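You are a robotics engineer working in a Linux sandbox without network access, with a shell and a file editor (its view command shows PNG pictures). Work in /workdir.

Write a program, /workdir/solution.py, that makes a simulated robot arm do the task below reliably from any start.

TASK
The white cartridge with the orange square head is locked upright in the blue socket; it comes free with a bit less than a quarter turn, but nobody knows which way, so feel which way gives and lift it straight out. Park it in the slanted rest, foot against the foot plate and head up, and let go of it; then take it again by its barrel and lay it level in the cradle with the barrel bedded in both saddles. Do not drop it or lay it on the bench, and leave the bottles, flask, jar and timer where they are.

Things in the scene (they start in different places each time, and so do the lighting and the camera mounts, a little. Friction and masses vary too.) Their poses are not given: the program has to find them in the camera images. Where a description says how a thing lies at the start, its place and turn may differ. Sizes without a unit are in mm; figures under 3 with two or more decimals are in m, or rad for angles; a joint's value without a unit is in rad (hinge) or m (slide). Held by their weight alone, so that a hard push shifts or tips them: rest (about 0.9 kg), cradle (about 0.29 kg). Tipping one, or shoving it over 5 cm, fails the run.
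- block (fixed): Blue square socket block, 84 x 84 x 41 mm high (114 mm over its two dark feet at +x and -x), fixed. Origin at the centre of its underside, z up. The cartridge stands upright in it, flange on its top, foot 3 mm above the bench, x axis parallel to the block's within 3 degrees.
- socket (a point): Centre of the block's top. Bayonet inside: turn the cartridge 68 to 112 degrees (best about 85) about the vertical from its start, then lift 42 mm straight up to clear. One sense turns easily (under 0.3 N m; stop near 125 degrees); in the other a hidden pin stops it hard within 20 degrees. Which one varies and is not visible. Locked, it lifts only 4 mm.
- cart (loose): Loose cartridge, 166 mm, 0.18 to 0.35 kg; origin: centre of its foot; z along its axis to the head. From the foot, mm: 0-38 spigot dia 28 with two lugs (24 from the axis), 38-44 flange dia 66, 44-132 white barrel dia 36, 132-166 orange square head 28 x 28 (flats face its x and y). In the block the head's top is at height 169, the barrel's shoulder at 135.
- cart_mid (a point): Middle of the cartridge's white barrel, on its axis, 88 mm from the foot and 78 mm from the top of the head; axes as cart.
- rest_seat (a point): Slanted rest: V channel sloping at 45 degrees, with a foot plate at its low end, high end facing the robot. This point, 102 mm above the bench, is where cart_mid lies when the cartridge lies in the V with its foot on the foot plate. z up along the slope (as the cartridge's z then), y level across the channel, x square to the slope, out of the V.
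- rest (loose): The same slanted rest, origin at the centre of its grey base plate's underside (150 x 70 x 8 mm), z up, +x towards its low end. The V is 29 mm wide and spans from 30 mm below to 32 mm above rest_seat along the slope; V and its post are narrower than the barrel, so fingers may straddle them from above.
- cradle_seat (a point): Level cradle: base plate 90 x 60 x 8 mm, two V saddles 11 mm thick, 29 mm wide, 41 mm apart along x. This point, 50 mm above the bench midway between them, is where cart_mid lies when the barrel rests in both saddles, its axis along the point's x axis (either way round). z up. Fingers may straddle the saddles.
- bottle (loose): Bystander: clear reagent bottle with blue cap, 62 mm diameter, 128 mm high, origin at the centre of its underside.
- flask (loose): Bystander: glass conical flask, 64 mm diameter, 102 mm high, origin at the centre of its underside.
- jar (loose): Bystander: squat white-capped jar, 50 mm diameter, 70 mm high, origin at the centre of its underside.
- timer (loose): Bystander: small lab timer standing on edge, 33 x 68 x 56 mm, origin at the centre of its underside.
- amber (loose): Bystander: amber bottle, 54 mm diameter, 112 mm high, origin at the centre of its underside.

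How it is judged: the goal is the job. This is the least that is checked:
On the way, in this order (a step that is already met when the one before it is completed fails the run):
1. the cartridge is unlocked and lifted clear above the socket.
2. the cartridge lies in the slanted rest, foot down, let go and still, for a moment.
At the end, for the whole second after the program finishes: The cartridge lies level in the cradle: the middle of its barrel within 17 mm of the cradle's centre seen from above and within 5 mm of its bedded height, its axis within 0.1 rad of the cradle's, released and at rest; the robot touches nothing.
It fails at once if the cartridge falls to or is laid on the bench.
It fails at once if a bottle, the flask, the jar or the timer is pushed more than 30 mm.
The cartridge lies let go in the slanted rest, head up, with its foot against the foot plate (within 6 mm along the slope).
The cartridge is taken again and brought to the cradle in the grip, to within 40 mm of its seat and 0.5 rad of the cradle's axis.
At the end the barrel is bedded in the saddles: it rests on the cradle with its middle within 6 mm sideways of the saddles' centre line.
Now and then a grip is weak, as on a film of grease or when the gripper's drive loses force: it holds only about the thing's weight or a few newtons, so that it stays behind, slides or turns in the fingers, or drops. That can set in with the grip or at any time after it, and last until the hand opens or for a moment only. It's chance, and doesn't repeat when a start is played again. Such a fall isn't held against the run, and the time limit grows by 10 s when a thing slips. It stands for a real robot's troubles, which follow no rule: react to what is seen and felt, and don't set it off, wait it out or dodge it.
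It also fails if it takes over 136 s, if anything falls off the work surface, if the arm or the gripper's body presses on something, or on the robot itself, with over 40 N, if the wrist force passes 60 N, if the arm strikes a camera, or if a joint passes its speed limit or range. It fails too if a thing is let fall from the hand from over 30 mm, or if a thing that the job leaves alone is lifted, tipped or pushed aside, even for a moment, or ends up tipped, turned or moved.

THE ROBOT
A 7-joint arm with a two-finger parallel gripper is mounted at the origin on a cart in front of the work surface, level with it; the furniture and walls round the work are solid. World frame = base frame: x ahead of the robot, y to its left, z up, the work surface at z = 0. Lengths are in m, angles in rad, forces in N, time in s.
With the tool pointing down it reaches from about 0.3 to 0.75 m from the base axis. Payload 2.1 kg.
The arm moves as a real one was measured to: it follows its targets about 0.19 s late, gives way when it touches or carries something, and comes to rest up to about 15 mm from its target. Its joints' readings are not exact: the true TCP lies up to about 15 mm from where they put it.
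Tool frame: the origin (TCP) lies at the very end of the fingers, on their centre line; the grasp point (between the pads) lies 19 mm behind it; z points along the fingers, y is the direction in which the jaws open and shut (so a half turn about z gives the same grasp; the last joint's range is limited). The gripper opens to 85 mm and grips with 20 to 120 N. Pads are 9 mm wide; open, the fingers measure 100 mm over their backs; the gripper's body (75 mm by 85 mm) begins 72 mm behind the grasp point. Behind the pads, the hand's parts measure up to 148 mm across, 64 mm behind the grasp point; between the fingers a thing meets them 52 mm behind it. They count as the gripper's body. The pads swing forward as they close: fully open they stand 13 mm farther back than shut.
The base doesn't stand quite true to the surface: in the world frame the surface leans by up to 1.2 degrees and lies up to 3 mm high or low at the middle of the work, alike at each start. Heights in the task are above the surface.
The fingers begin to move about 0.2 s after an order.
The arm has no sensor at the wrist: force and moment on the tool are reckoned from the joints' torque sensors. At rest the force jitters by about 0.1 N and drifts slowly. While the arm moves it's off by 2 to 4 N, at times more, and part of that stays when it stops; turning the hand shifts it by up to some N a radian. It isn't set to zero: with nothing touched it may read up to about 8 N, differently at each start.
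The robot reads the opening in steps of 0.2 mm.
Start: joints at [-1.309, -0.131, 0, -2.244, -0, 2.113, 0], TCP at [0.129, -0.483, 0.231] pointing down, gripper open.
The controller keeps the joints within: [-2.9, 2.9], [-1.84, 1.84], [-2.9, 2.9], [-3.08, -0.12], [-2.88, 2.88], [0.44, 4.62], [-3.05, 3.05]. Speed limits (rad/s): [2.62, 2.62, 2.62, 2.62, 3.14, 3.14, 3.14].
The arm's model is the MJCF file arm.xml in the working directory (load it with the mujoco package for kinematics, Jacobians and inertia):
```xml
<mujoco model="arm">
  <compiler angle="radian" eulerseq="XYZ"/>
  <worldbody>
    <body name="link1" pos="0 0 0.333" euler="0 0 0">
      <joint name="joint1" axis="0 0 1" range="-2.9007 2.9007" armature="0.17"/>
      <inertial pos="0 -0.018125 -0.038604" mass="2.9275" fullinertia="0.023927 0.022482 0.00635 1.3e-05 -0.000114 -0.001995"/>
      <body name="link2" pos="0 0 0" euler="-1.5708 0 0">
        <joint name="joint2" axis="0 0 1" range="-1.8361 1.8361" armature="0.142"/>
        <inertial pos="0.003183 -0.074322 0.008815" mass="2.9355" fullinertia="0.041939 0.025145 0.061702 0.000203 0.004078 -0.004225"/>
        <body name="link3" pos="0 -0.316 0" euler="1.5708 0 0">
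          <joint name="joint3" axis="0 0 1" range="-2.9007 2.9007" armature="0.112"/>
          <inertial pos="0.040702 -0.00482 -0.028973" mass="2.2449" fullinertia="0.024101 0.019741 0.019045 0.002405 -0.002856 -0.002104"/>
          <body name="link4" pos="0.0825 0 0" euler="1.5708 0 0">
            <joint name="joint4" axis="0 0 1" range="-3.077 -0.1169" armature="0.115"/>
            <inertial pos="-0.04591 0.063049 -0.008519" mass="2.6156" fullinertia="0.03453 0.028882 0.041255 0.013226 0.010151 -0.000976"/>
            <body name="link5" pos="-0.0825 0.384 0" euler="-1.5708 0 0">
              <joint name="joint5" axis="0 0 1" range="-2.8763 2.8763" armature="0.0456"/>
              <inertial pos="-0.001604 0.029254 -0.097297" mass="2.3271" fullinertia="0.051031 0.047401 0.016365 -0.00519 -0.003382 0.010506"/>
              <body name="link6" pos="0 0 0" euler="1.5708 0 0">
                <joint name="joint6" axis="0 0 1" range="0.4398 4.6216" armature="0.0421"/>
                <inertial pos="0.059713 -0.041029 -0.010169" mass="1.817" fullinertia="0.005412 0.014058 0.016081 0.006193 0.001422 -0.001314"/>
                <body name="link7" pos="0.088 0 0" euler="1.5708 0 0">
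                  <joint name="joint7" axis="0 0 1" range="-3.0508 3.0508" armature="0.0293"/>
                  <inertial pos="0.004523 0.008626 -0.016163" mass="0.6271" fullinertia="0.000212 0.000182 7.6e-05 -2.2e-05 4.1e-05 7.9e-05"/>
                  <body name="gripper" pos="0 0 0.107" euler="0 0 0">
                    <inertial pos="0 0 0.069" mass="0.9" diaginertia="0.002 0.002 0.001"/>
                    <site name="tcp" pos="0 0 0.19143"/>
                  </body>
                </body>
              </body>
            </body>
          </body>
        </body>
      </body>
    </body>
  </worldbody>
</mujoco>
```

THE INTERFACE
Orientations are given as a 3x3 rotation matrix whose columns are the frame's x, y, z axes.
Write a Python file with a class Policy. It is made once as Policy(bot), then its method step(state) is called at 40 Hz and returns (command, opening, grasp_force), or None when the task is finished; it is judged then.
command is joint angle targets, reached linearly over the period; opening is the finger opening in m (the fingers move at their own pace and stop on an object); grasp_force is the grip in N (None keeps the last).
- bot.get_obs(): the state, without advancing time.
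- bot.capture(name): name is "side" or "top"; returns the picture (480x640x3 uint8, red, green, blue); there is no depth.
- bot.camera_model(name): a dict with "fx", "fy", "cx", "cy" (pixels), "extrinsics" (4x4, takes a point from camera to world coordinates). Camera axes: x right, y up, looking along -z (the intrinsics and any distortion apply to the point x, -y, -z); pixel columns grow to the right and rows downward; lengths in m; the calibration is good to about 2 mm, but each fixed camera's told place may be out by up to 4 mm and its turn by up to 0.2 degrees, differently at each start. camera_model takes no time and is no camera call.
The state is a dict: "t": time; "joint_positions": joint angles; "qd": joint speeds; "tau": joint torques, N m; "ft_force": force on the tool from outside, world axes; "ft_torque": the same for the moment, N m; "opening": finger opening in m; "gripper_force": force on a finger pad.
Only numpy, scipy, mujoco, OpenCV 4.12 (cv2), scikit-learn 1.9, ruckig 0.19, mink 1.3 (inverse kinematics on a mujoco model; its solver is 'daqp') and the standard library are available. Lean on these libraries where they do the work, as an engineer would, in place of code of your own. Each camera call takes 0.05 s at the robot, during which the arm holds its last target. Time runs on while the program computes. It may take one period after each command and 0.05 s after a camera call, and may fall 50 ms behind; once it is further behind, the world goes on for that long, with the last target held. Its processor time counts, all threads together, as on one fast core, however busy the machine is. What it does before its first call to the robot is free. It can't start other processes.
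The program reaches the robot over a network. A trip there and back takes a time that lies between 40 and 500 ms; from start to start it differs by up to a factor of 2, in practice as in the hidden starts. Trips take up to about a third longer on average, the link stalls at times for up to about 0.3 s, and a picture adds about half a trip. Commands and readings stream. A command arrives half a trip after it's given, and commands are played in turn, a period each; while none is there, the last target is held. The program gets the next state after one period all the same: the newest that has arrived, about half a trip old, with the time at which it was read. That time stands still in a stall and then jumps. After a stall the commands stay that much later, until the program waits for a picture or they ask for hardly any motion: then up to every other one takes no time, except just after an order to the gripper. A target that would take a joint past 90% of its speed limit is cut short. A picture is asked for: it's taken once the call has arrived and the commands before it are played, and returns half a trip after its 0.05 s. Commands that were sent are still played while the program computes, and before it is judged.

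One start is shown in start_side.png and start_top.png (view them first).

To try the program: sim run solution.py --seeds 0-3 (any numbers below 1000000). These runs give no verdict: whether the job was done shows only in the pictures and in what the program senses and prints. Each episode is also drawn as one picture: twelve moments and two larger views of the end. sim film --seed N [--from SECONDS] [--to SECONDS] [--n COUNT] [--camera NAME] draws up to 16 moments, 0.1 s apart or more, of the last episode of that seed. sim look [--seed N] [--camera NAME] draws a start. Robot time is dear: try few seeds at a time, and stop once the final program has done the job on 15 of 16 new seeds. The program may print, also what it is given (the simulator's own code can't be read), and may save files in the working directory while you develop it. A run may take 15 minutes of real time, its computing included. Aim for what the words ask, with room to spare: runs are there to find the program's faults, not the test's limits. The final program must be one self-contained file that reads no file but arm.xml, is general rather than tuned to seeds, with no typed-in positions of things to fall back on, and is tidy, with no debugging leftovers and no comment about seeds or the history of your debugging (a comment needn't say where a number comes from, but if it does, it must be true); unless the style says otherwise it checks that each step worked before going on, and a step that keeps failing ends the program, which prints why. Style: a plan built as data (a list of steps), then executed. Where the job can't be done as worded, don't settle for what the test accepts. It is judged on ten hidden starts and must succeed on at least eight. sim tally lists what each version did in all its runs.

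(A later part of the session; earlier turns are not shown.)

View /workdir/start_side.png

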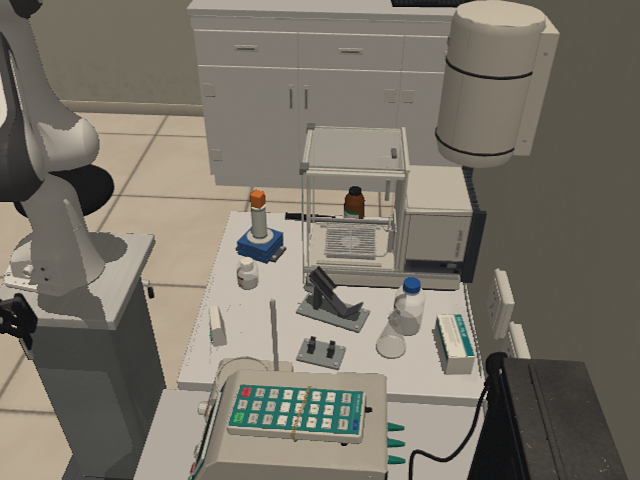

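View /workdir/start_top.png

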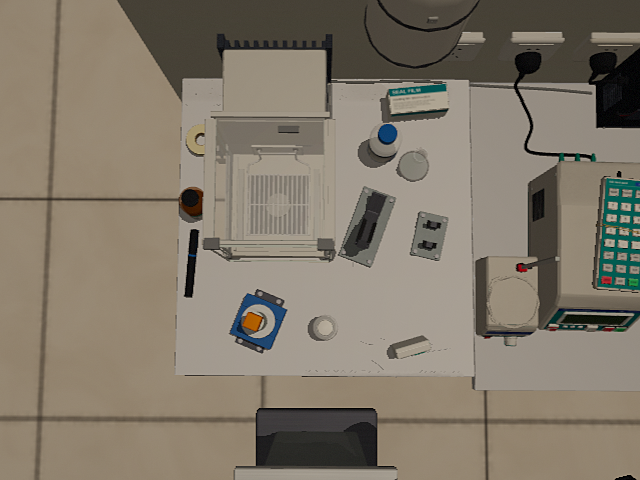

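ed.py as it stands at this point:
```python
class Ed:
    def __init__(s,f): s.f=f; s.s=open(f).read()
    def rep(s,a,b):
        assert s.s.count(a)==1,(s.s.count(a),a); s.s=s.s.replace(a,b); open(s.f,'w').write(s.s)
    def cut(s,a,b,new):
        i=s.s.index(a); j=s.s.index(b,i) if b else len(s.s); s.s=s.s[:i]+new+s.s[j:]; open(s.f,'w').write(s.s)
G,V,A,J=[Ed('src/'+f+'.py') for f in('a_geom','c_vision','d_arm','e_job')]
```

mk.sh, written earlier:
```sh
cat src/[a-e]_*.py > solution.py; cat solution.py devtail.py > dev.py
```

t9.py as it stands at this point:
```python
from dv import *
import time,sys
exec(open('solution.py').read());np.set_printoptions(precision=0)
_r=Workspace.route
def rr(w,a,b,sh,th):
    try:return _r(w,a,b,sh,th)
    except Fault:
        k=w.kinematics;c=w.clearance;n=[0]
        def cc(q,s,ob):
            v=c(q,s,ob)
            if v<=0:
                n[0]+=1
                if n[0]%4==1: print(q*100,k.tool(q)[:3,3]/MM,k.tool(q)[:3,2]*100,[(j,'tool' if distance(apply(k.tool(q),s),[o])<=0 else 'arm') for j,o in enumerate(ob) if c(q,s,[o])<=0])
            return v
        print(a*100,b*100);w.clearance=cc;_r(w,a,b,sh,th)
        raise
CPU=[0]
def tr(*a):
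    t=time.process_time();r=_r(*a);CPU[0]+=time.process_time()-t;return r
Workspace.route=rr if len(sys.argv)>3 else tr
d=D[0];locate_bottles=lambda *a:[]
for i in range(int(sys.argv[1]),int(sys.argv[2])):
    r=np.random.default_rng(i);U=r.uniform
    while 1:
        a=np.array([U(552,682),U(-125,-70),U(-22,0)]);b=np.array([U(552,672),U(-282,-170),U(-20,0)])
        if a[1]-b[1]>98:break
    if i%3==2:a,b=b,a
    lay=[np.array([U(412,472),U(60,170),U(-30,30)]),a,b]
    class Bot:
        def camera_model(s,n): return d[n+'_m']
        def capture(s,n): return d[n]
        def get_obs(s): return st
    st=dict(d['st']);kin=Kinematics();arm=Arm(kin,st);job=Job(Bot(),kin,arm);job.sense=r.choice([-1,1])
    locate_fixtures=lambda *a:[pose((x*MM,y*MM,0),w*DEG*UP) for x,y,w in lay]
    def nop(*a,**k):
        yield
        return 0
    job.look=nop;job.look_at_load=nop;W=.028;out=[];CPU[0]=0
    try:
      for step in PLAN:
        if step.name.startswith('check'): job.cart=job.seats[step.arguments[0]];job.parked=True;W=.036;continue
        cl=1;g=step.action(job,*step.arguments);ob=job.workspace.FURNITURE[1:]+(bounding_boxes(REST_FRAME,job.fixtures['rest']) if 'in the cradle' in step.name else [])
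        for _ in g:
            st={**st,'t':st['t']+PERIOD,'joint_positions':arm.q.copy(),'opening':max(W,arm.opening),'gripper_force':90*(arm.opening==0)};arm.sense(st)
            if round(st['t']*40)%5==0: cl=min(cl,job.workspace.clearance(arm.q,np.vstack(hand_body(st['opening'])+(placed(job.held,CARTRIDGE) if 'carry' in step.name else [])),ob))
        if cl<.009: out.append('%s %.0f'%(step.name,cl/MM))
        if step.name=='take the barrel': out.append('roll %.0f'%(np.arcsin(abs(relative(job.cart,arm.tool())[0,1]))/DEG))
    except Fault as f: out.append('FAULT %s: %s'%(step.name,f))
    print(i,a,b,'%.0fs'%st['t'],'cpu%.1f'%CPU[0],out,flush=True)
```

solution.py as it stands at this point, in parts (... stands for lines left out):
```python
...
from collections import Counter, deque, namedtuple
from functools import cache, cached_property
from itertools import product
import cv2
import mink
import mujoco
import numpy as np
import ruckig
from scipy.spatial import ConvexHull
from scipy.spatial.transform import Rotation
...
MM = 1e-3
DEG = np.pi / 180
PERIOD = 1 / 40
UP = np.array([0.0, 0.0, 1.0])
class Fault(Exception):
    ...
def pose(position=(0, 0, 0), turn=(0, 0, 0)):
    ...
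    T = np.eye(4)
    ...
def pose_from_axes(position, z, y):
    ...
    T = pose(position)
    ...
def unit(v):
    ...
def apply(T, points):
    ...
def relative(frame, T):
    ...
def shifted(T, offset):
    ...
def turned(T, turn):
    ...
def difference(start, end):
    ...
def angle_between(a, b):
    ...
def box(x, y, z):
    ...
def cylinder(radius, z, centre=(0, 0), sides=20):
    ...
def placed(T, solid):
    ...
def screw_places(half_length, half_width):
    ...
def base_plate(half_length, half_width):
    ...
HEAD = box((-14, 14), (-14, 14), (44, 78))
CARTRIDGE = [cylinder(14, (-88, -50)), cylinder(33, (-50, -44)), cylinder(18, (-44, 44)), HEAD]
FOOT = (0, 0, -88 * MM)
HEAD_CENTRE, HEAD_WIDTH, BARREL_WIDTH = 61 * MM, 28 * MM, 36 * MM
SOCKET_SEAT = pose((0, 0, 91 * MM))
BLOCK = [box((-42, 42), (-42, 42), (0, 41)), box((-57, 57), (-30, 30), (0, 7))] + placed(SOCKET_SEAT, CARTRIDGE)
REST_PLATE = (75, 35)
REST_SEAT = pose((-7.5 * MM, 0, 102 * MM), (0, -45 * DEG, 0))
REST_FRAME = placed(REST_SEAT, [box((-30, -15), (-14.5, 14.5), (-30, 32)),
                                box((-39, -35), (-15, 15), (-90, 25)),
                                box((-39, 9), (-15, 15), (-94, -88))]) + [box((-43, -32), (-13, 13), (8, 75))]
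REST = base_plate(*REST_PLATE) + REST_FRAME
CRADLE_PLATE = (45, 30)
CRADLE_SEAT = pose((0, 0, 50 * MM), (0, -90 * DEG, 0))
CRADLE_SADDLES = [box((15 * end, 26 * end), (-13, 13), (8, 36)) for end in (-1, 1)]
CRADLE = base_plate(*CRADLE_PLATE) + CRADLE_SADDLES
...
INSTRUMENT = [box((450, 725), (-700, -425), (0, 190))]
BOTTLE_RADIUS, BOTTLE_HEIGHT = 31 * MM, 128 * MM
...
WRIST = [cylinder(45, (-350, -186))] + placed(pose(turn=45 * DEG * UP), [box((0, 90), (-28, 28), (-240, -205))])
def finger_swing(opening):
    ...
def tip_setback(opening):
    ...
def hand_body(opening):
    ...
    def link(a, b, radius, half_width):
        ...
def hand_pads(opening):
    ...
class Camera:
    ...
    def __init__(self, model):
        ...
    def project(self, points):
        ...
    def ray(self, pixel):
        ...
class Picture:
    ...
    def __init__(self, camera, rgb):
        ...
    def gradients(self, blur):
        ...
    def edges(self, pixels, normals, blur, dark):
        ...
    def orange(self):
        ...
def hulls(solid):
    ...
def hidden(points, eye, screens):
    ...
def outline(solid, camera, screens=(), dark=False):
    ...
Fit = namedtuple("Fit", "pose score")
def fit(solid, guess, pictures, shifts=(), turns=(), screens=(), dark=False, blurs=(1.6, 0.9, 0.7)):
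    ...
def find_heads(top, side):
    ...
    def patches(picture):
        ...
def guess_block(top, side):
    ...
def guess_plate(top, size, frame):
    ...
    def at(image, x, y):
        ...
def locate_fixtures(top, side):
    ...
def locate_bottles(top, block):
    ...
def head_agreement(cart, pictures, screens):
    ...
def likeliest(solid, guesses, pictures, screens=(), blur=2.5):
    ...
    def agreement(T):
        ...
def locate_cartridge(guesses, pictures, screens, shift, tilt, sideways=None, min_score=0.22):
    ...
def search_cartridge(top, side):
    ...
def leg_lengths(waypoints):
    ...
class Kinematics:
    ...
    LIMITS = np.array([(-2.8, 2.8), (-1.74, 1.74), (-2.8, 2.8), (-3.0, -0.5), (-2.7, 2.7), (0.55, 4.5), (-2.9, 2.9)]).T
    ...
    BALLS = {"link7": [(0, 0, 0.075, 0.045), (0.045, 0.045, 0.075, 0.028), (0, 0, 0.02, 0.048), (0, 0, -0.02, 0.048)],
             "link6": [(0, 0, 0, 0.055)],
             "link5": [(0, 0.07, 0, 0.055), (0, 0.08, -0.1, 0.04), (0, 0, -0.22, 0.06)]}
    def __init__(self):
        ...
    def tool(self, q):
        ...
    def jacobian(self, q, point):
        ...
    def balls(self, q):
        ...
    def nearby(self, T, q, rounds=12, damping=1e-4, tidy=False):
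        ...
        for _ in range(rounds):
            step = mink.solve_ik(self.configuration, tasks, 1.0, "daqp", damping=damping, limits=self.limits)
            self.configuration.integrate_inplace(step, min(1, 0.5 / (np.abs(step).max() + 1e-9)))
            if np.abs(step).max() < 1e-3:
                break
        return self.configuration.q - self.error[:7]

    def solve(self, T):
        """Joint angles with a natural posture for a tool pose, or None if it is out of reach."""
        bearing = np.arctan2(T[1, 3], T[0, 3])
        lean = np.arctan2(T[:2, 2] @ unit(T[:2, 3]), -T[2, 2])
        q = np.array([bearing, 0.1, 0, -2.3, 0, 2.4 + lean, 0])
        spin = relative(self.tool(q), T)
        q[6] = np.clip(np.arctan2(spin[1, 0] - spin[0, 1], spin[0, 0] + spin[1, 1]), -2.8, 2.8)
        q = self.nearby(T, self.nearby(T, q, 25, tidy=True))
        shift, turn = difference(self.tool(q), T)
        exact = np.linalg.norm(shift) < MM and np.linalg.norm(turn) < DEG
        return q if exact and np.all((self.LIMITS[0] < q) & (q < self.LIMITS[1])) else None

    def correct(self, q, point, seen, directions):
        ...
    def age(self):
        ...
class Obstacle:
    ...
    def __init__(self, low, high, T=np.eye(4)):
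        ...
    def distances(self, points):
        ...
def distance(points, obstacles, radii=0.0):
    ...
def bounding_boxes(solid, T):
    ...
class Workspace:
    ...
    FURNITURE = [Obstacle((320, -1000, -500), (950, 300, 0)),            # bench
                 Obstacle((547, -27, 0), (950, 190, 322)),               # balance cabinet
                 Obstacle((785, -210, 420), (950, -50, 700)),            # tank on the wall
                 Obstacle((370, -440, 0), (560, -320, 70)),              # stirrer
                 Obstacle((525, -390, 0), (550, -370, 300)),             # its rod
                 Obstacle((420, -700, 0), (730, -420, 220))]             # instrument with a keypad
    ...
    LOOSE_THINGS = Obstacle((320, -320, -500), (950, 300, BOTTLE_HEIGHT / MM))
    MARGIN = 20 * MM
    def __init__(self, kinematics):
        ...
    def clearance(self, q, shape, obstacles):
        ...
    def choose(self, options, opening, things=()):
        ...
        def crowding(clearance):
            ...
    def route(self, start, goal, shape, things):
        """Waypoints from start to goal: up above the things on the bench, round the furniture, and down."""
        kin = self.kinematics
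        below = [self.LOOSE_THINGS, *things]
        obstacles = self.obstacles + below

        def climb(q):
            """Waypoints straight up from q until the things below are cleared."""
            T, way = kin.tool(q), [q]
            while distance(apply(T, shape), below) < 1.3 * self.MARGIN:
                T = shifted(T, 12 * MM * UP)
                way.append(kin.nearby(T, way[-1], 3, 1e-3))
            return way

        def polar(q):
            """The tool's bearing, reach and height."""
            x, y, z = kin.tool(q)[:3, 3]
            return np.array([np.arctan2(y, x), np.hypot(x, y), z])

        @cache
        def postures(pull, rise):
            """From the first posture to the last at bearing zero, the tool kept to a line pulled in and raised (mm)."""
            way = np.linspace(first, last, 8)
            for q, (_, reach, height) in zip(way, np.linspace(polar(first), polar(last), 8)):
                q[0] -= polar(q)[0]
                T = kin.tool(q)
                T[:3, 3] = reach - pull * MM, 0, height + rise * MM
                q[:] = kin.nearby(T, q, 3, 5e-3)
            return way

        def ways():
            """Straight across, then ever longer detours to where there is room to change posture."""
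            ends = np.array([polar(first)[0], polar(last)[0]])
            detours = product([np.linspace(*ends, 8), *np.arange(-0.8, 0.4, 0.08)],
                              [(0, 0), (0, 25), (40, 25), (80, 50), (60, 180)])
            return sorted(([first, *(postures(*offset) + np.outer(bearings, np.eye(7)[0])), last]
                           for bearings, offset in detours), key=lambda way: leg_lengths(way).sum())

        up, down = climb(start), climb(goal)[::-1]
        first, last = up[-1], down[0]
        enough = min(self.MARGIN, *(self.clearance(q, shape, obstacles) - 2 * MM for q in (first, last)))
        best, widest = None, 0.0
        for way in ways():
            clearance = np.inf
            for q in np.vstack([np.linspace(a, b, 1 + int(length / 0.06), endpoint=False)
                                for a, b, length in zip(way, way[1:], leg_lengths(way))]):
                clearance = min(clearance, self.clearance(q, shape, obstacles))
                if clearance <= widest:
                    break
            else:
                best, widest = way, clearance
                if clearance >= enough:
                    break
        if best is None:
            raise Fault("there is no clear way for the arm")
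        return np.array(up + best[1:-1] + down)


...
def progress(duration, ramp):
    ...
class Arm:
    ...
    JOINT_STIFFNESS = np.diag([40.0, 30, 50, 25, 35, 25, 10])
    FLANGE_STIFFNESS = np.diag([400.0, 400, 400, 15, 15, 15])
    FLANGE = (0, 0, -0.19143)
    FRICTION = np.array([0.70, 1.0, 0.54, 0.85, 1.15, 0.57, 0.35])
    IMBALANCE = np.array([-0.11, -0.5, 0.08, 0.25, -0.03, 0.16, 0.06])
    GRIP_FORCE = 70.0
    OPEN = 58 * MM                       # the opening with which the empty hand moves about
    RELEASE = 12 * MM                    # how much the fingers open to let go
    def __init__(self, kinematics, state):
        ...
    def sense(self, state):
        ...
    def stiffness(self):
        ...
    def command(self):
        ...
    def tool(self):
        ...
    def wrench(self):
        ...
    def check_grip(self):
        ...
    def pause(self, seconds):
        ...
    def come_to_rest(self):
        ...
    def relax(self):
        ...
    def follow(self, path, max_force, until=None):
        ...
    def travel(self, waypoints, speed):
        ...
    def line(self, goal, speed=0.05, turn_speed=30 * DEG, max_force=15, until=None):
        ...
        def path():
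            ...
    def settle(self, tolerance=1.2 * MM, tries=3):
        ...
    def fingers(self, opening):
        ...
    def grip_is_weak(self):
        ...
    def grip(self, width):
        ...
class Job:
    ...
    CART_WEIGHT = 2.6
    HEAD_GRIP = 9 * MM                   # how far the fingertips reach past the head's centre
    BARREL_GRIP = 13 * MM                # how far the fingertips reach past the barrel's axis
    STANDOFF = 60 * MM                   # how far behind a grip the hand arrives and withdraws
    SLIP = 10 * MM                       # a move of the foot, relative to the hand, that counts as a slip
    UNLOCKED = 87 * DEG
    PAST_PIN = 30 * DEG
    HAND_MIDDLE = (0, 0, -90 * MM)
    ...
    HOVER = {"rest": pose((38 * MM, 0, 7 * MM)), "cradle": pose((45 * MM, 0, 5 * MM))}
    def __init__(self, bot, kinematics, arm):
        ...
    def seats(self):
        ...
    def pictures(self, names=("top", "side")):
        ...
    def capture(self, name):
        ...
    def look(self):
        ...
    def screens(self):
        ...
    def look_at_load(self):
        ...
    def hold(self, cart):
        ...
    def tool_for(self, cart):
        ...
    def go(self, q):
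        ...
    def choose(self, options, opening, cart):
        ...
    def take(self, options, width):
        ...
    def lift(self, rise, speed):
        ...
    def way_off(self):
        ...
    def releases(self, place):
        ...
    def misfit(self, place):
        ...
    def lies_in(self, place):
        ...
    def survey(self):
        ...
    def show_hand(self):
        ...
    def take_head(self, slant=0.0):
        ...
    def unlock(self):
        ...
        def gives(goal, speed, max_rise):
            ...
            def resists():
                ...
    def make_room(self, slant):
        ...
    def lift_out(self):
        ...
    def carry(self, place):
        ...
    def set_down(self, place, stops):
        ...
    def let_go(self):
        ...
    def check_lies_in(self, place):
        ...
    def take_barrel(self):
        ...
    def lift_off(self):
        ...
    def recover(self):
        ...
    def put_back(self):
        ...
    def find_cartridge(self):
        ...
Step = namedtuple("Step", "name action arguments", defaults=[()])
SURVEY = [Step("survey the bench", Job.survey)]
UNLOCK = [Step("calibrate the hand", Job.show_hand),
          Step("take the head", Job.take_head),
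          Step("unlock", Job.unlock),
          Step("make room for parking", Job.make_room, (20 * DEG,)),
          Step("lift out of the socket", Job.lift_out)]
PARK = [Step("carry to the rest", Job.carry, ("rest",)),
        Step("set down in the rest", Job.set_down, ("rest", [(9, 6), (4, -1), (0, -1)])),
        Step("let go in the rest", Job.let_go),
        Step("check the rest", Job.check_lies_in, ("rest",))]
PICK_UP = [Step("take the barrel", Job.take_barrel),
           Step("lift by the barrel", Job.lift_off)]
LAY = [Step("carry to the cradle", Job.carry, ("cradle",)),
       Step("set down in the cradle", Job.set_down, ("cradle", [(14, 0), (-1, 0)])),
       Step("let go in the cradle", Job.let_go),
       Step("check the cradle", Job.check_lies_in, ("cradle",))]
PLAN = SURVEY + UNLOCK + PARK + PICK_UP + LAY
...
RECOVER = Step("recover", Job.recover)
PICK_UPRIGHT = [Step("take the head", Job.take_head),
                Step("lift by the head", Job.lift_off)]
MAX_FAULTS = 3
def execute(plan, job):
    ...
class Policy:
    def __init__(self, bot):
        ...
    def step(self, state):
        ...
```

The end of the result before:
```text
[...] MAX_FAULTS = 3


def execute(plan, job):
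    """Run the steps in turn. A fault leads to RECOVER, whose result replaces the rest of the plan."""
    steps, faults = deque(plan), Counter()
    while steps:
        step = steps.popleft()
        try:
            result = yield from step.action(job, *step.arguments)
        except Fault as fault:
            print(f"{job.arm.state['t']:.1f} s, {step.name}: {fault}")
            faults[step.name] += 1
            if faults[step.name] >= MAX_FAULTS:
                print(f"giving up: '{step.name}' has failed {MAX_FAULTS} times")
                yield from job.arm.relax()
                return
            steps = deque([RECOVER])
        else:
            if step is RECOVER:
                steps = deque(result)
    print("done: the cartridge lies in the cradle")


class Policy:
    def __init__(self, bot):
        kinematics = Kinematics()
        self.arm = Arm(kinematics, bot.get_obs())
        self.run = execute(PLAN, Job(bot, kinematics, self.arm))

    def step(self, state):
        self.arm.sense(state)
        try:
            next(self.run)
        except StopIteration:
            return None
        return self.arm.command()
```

```bash
cd /workdir; export OMP_NUM_THREADS=1; sed -e "s|exec(open('solution.py').read())|exec(open('solution.py').read().replace('        best, widest = None, 0.0','        best, widest = None, 0.0;print(np.array(up)[[0,-1]]*100,np.array(down)*100,postures(0,0)*100,polar(first)*1000,polar(last)*1000,enough,sep=chr(10))'))|" t9.py > t9d.py; python t9d.py 4 5 | tail -32;python t9d.py 14 15 | tail -32
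```

```text
 [  15.  -33.  -19. -273.   24.  281.  -44.]
 [  11.  -32.  -15. -267.   19.  268.  -39.]
 [   7.  -30.  -12. -260.   14.  255.  -35.]
 [   4.  -27.   -8. -254.   10.  243.  -31.]
 [   2.  -24.   -4. -246.    5.  231.  -26.]
 [  -0.  -20.   -0. -239.   -0.  220.  -22.]]
[-191.  510.  190.]
[170. 467. 203.]
0.02
[[   9.  -21.    8. -238.    2.  217.  128.]
 [   9.  -28.    7. -223.    2.  195.  128.]]
[[-181.   32.  153. -235. -104.  309.  -95.]
 [-163.   22.  132. -236. -105.  321.  -89.]
 [-131.   15.   98. -236. -105.  330.  -85.]
 [-108.   14.   74. -238.  -99.  333.  -89.]
 [ -91.   15.   58. -239.  -90.  336.  -97.]
 [ -77.   16.   45. -241.  -81.  338. -106.]
 [ -67.   17.   35. -242.  -71.  341. -114.]
 [ -59.   20.   28. -244.  -63.  344. -121.]
 [ -53.   22.   23. -244.  -58.  346. -127.]]
[[  -8.  -28.    7. -223.    2.  195.  128.]
 [ -21.  -25.   27. -222.  -11.  204.   94.]
 [ -38.  -24.   47. -224.  -19.  214.   55.]
 [ -58.  -24.   67. -226.  -18.  228.   11.]
 [ -81.  -26.   87. -229.   -9.  244.  -37.]
 [-110.  -17.  114. -227.   -9.  263.  -76.]
 [-180.   30.  179. -232.  -79.  278.  -73.]
 [-166.   32.  153. -235. -104.  309.  -95.]]
[170. 467. 297.]
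[-147.  659.  266.]
0.02
4 [675. -97.  -1.] [ 562. -214.  -12.] 16s cpu0.2 ['FAULT carry to the rest: there is no clear way for the arm']
 [  13.  -27.  -16. -267.   24.  282.  -24.]
 [   9.  -27.  -13. -262.   19.  269.  -12.]
 [   6.  -25.  -10. -256.   14.  255.   -1.]
 [   3.  -23.   -7. -249.   10.  243.   10.]
 [   1.  -20.   -3. -242.    5.  231.   21.]
 [  -0.  -16.   -0. -236.   -0.  219.   33.]]
[-147.  532.  190.]
[294. 478. 203.]
0.02
[[  35.  -18.   -5. -234.   -1.  217. -118.]
 [  35.  -25.   -5. -219.   -1.  195. -118.]]
[[-192.   33.  148. -234.  -95.  310. -105.]
 [-183.   29.  138. -235.  -96.  315. -103.]
 [-166.   24.  118. -235.  -98.  322.  -98.]
 [-141.   20.   92. -235.  -98.  329.  -95.]
 [-121.   19.   70. -236.  -94.  333.  -98.]
 [-105.   19.   55. -238.  -86.  336. -104.]
 [ -92.   20.   43. -239.  -78.  339. -111.]
 [ -83.   22.   34. -240.  -71.  342. -118.]
 [ -76.   25.   28. -241.  -65.  345. -123.]]
[[   5.  -25.   -5. -219.   -1.  195. -118.]
 [ -10.  -22.   17. -220.  -13.  204. -118.]
 [ -29.  -20.   38. -221.  -20.  215. -122.]
 [ -51.  -20.   59. -223.  -20.  228. -131.]
 [ -77.  -21.   82. -226.  -11.  244. -144.]
 [-108.  -15.  111. -225.   -6.  262. -152.]
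 [-174.   27.  172. -230.  -69.  280. -119.]
 [-161.   33.  148. -234.  -95.  310. -105.]]
[294. 478. 297.]
[-315.  666.  267.]
0.02
14 [ 655. -210.   -9.] [ 660. -105.   -7.] 16s cpu0.1 ['FAULT carry to the rest: there is no clear way for the arm']
```

```bash
cd /workdir; export OMP_NUM_THREADS=1; python - <<'E'
from ed import *
A.rep('''            """Waypoints straight up from q until the things below are cleared."""
            T, way = kin.tool(q), [q]
            while distance(apply(T, shape), below) < 1.3 * self.MARGIN:
                T = shifted(T, 12 * MM * UP)
                way.append(kin.nearby(T, way[-1], 3, 1e-3))
            return way
''','''            """Waypoints straight up from q until the things below are cleared."""
            place, way = kin.tool(q)[:3, 3], [q]
            while distance(apply(kin.tool(way[-1]), shape), below) < 1.3 * self.MARGIN and len(way) < 30:
                way.append(kin.moved(way[-1], place + len(way) * 12 * MM * UP))
            return way
''')
A.cut('''            """From the first posture''','''            return way

        def ways''','''            """From the first posture to the last at bearing zero, the tool on a line pulled in and raised (mm)."""
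            way = np.linspace(first, last, 8)
            for q, (_, reach, height) in zip(way, np.linspace(polar(first), polar(last), 8)):
                q[0] -= polar(q)[0]
                q[:] = kin.moved(q, (reach - pull * MM, 0, height + rise * MM))
''')
A.rep('''    def solve(self, T):''','''    def moved(self, q, place):
        """Joint angles that shift the tool to a place; near a singularity the tool turns rather than the elbow."""
        T = self.tool(q)
        T[:3, 3] = place
        return self.nearby(T, q, 3, 1e-2)

    def solve(self, T):''')
E
sh mk.sh; grep -n -A12 "def postures" solution.py
sed -i 's|cl=1;g=step|cl=1;m3=0;g=step|; s|arm.sense(st)$|arm.sense(st);m3=max(m3,abs(arm.q[2]))|; s|        if cl<.009|        if m3>.9: out.append("q3 %s %.1f"%(step.name,m3))\n        if cl<.009|' t9.py
for k in 0 1 2 3; do python t9.py $((k*24)) $((k*24+24)) > o9$k & done; wait; cat o9? | grep -E "rest|cradle|FAULT|q3"
```

```text
641:        def postures(pull, rise):
642-            """From the first posture to the last at bearing zero, the tool on a line pulled in and raised (mm)."""
643-            way = np.linspace(first, last, 8)
644-            for q, (_, reach, height) in zip(way, np.linspace(polar(first), polar(last), 8)):
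645-                q[0] -= polar(q)[0]
646-                q[:] = kin.moved(q, (reach - pull * MM, 0, height + rise * MM))
647-            return way
648-
649-        def ways():
650-            """Straight across, then ever longer detours to where there is room to change posture."""
651-            ends = np.array([polar(first)[0], polar(last)[0]])
652-            detours = product([np.linspace(*ends, 8), *np.arange(-0.8, 0.4, 0.08)],
653-                              [(0, 0), (0, 25), (40, 25), (80, 50), (60, 180)])
5 [ 586. -276.  -12.] [657. -81. -11.] 45s cpu0.4 ['roll 0', 'q3 carry to the cradle 1.2']
13 [664. -78.  -4.] [ 583. -273.   -1.] 54s cpu2.6 ['q3 carry to the rest 2.3', 'q3 set down in the rest 1.2', 'q3 let go in the rest 1.4', 'q3 take the barrel 1.5', 'roll 30']
22 [ 600. -114.  -20.] [ 630. -231.   -0.] 43s cpu0.4 ['roll 5', 'q3 carry to the cradle 0.9']
25 [ 573. -125.  -17.] [ 596. -282.  -16.] 42s cpu0.5 ['roll 0', 'let go in the cradle 9']
28 [663. -76.  -5.] [ 556. -276.  -13.] 56s cpu3.1 ['q3 carry to the rest 2.3', 'q3 set down in the rest 1.2', 'q3 let go in the rest 1.4', 'q3 take the barrel 1.5', 'roll 30']
41 [ 651. -187.  -13.] [676. -83. -19.] 42s cpu0.5 ['roll 0', 'carry to the cradle 5']
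42 [ 653. -101.   -3.] [ 636. -271.   -0.] 42s cpu0.5 ['roll 10', 'q3 carry to the cradle 1.0']
44 [ 668. -264.   -3.] [ 568. -111.  -13.] 49s cpu2.5 ['q3 carry to the rest 2.1', 'q3 let go in the rest 1.1', 'q3 take the barrel 1.2', 'roll 0']
50 [ 669. -255.   -7.] [654. -79. -10.] 45s cpu0.6 ['q3 carry to the rest 0.9', 'roll 0', 'q3 carry to the cradle 1.2']
53 [ 664. -270.   -7.] [553. -85. -15.] 46s cpu0.9 ['q3 carry to the rest 1.1', 'roll 0']
59 [ 597. -261.  -17.] [628. -80. -19.] 43s cpu0.4 ['roll 0', 'carry to the cradle 3']
61 [601. -83.  -7.] [ 637. -233.   -0.] 44s cpu0.9 ['unlock 9', 'lift out of the socket 9', 'roll 25', 'q3 carry to the cradle 1.0']
62 [ 587. -204.   -1.] [631. -84.  -5.] 44s cpu0.5 ['roll 0', 'carry to the cradle 2']
74 [ 632. -219.  -10.] [668. -96.  -7.] 43s cpu0.4 ['roll 0', 'q3 carry to the cradle 1.0']
75 [672. -73.  -3.] [ 554. -236.   -4.] 55s cpu2.5 ['q3 carry to the rest 2.3', 'q3 set down in the rest 1.2', 'q3 let go in the rest 1.4', 'q3 take the barrel 1.5', 'roll 30']
80 [ 571. -188.  -14.] [635. -82.  -6.] 42s cpu0.5 ['roll 0', 'carry to the cradle -5', 'set down in the cradle 2', 'let go in the cradle 1']
84 [647. -75.  -6.] [ 658. -257.   -5.] 57s cpu4.3 ['q3 carry to the rest 2.3', 'q3 set down in the rest 1.2', 'q3 let go in the rest 1.4', 'q3 take the barrel 1.5', 'roll 30']
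89 [ 554. -222.   -2.] [627. -83.  -6.] 46s cpu0.5 ['roll 0', 'q3 carry to the cradle 1.5', 'q3 set down in the cradle 0.9', 'q3 let go in the cradle 0.9']
95 [ 598. -236.  -10.] [622. -75. -17.] 43s cpu0.4 ['roll 0', 'carry to the cradle 4']
```

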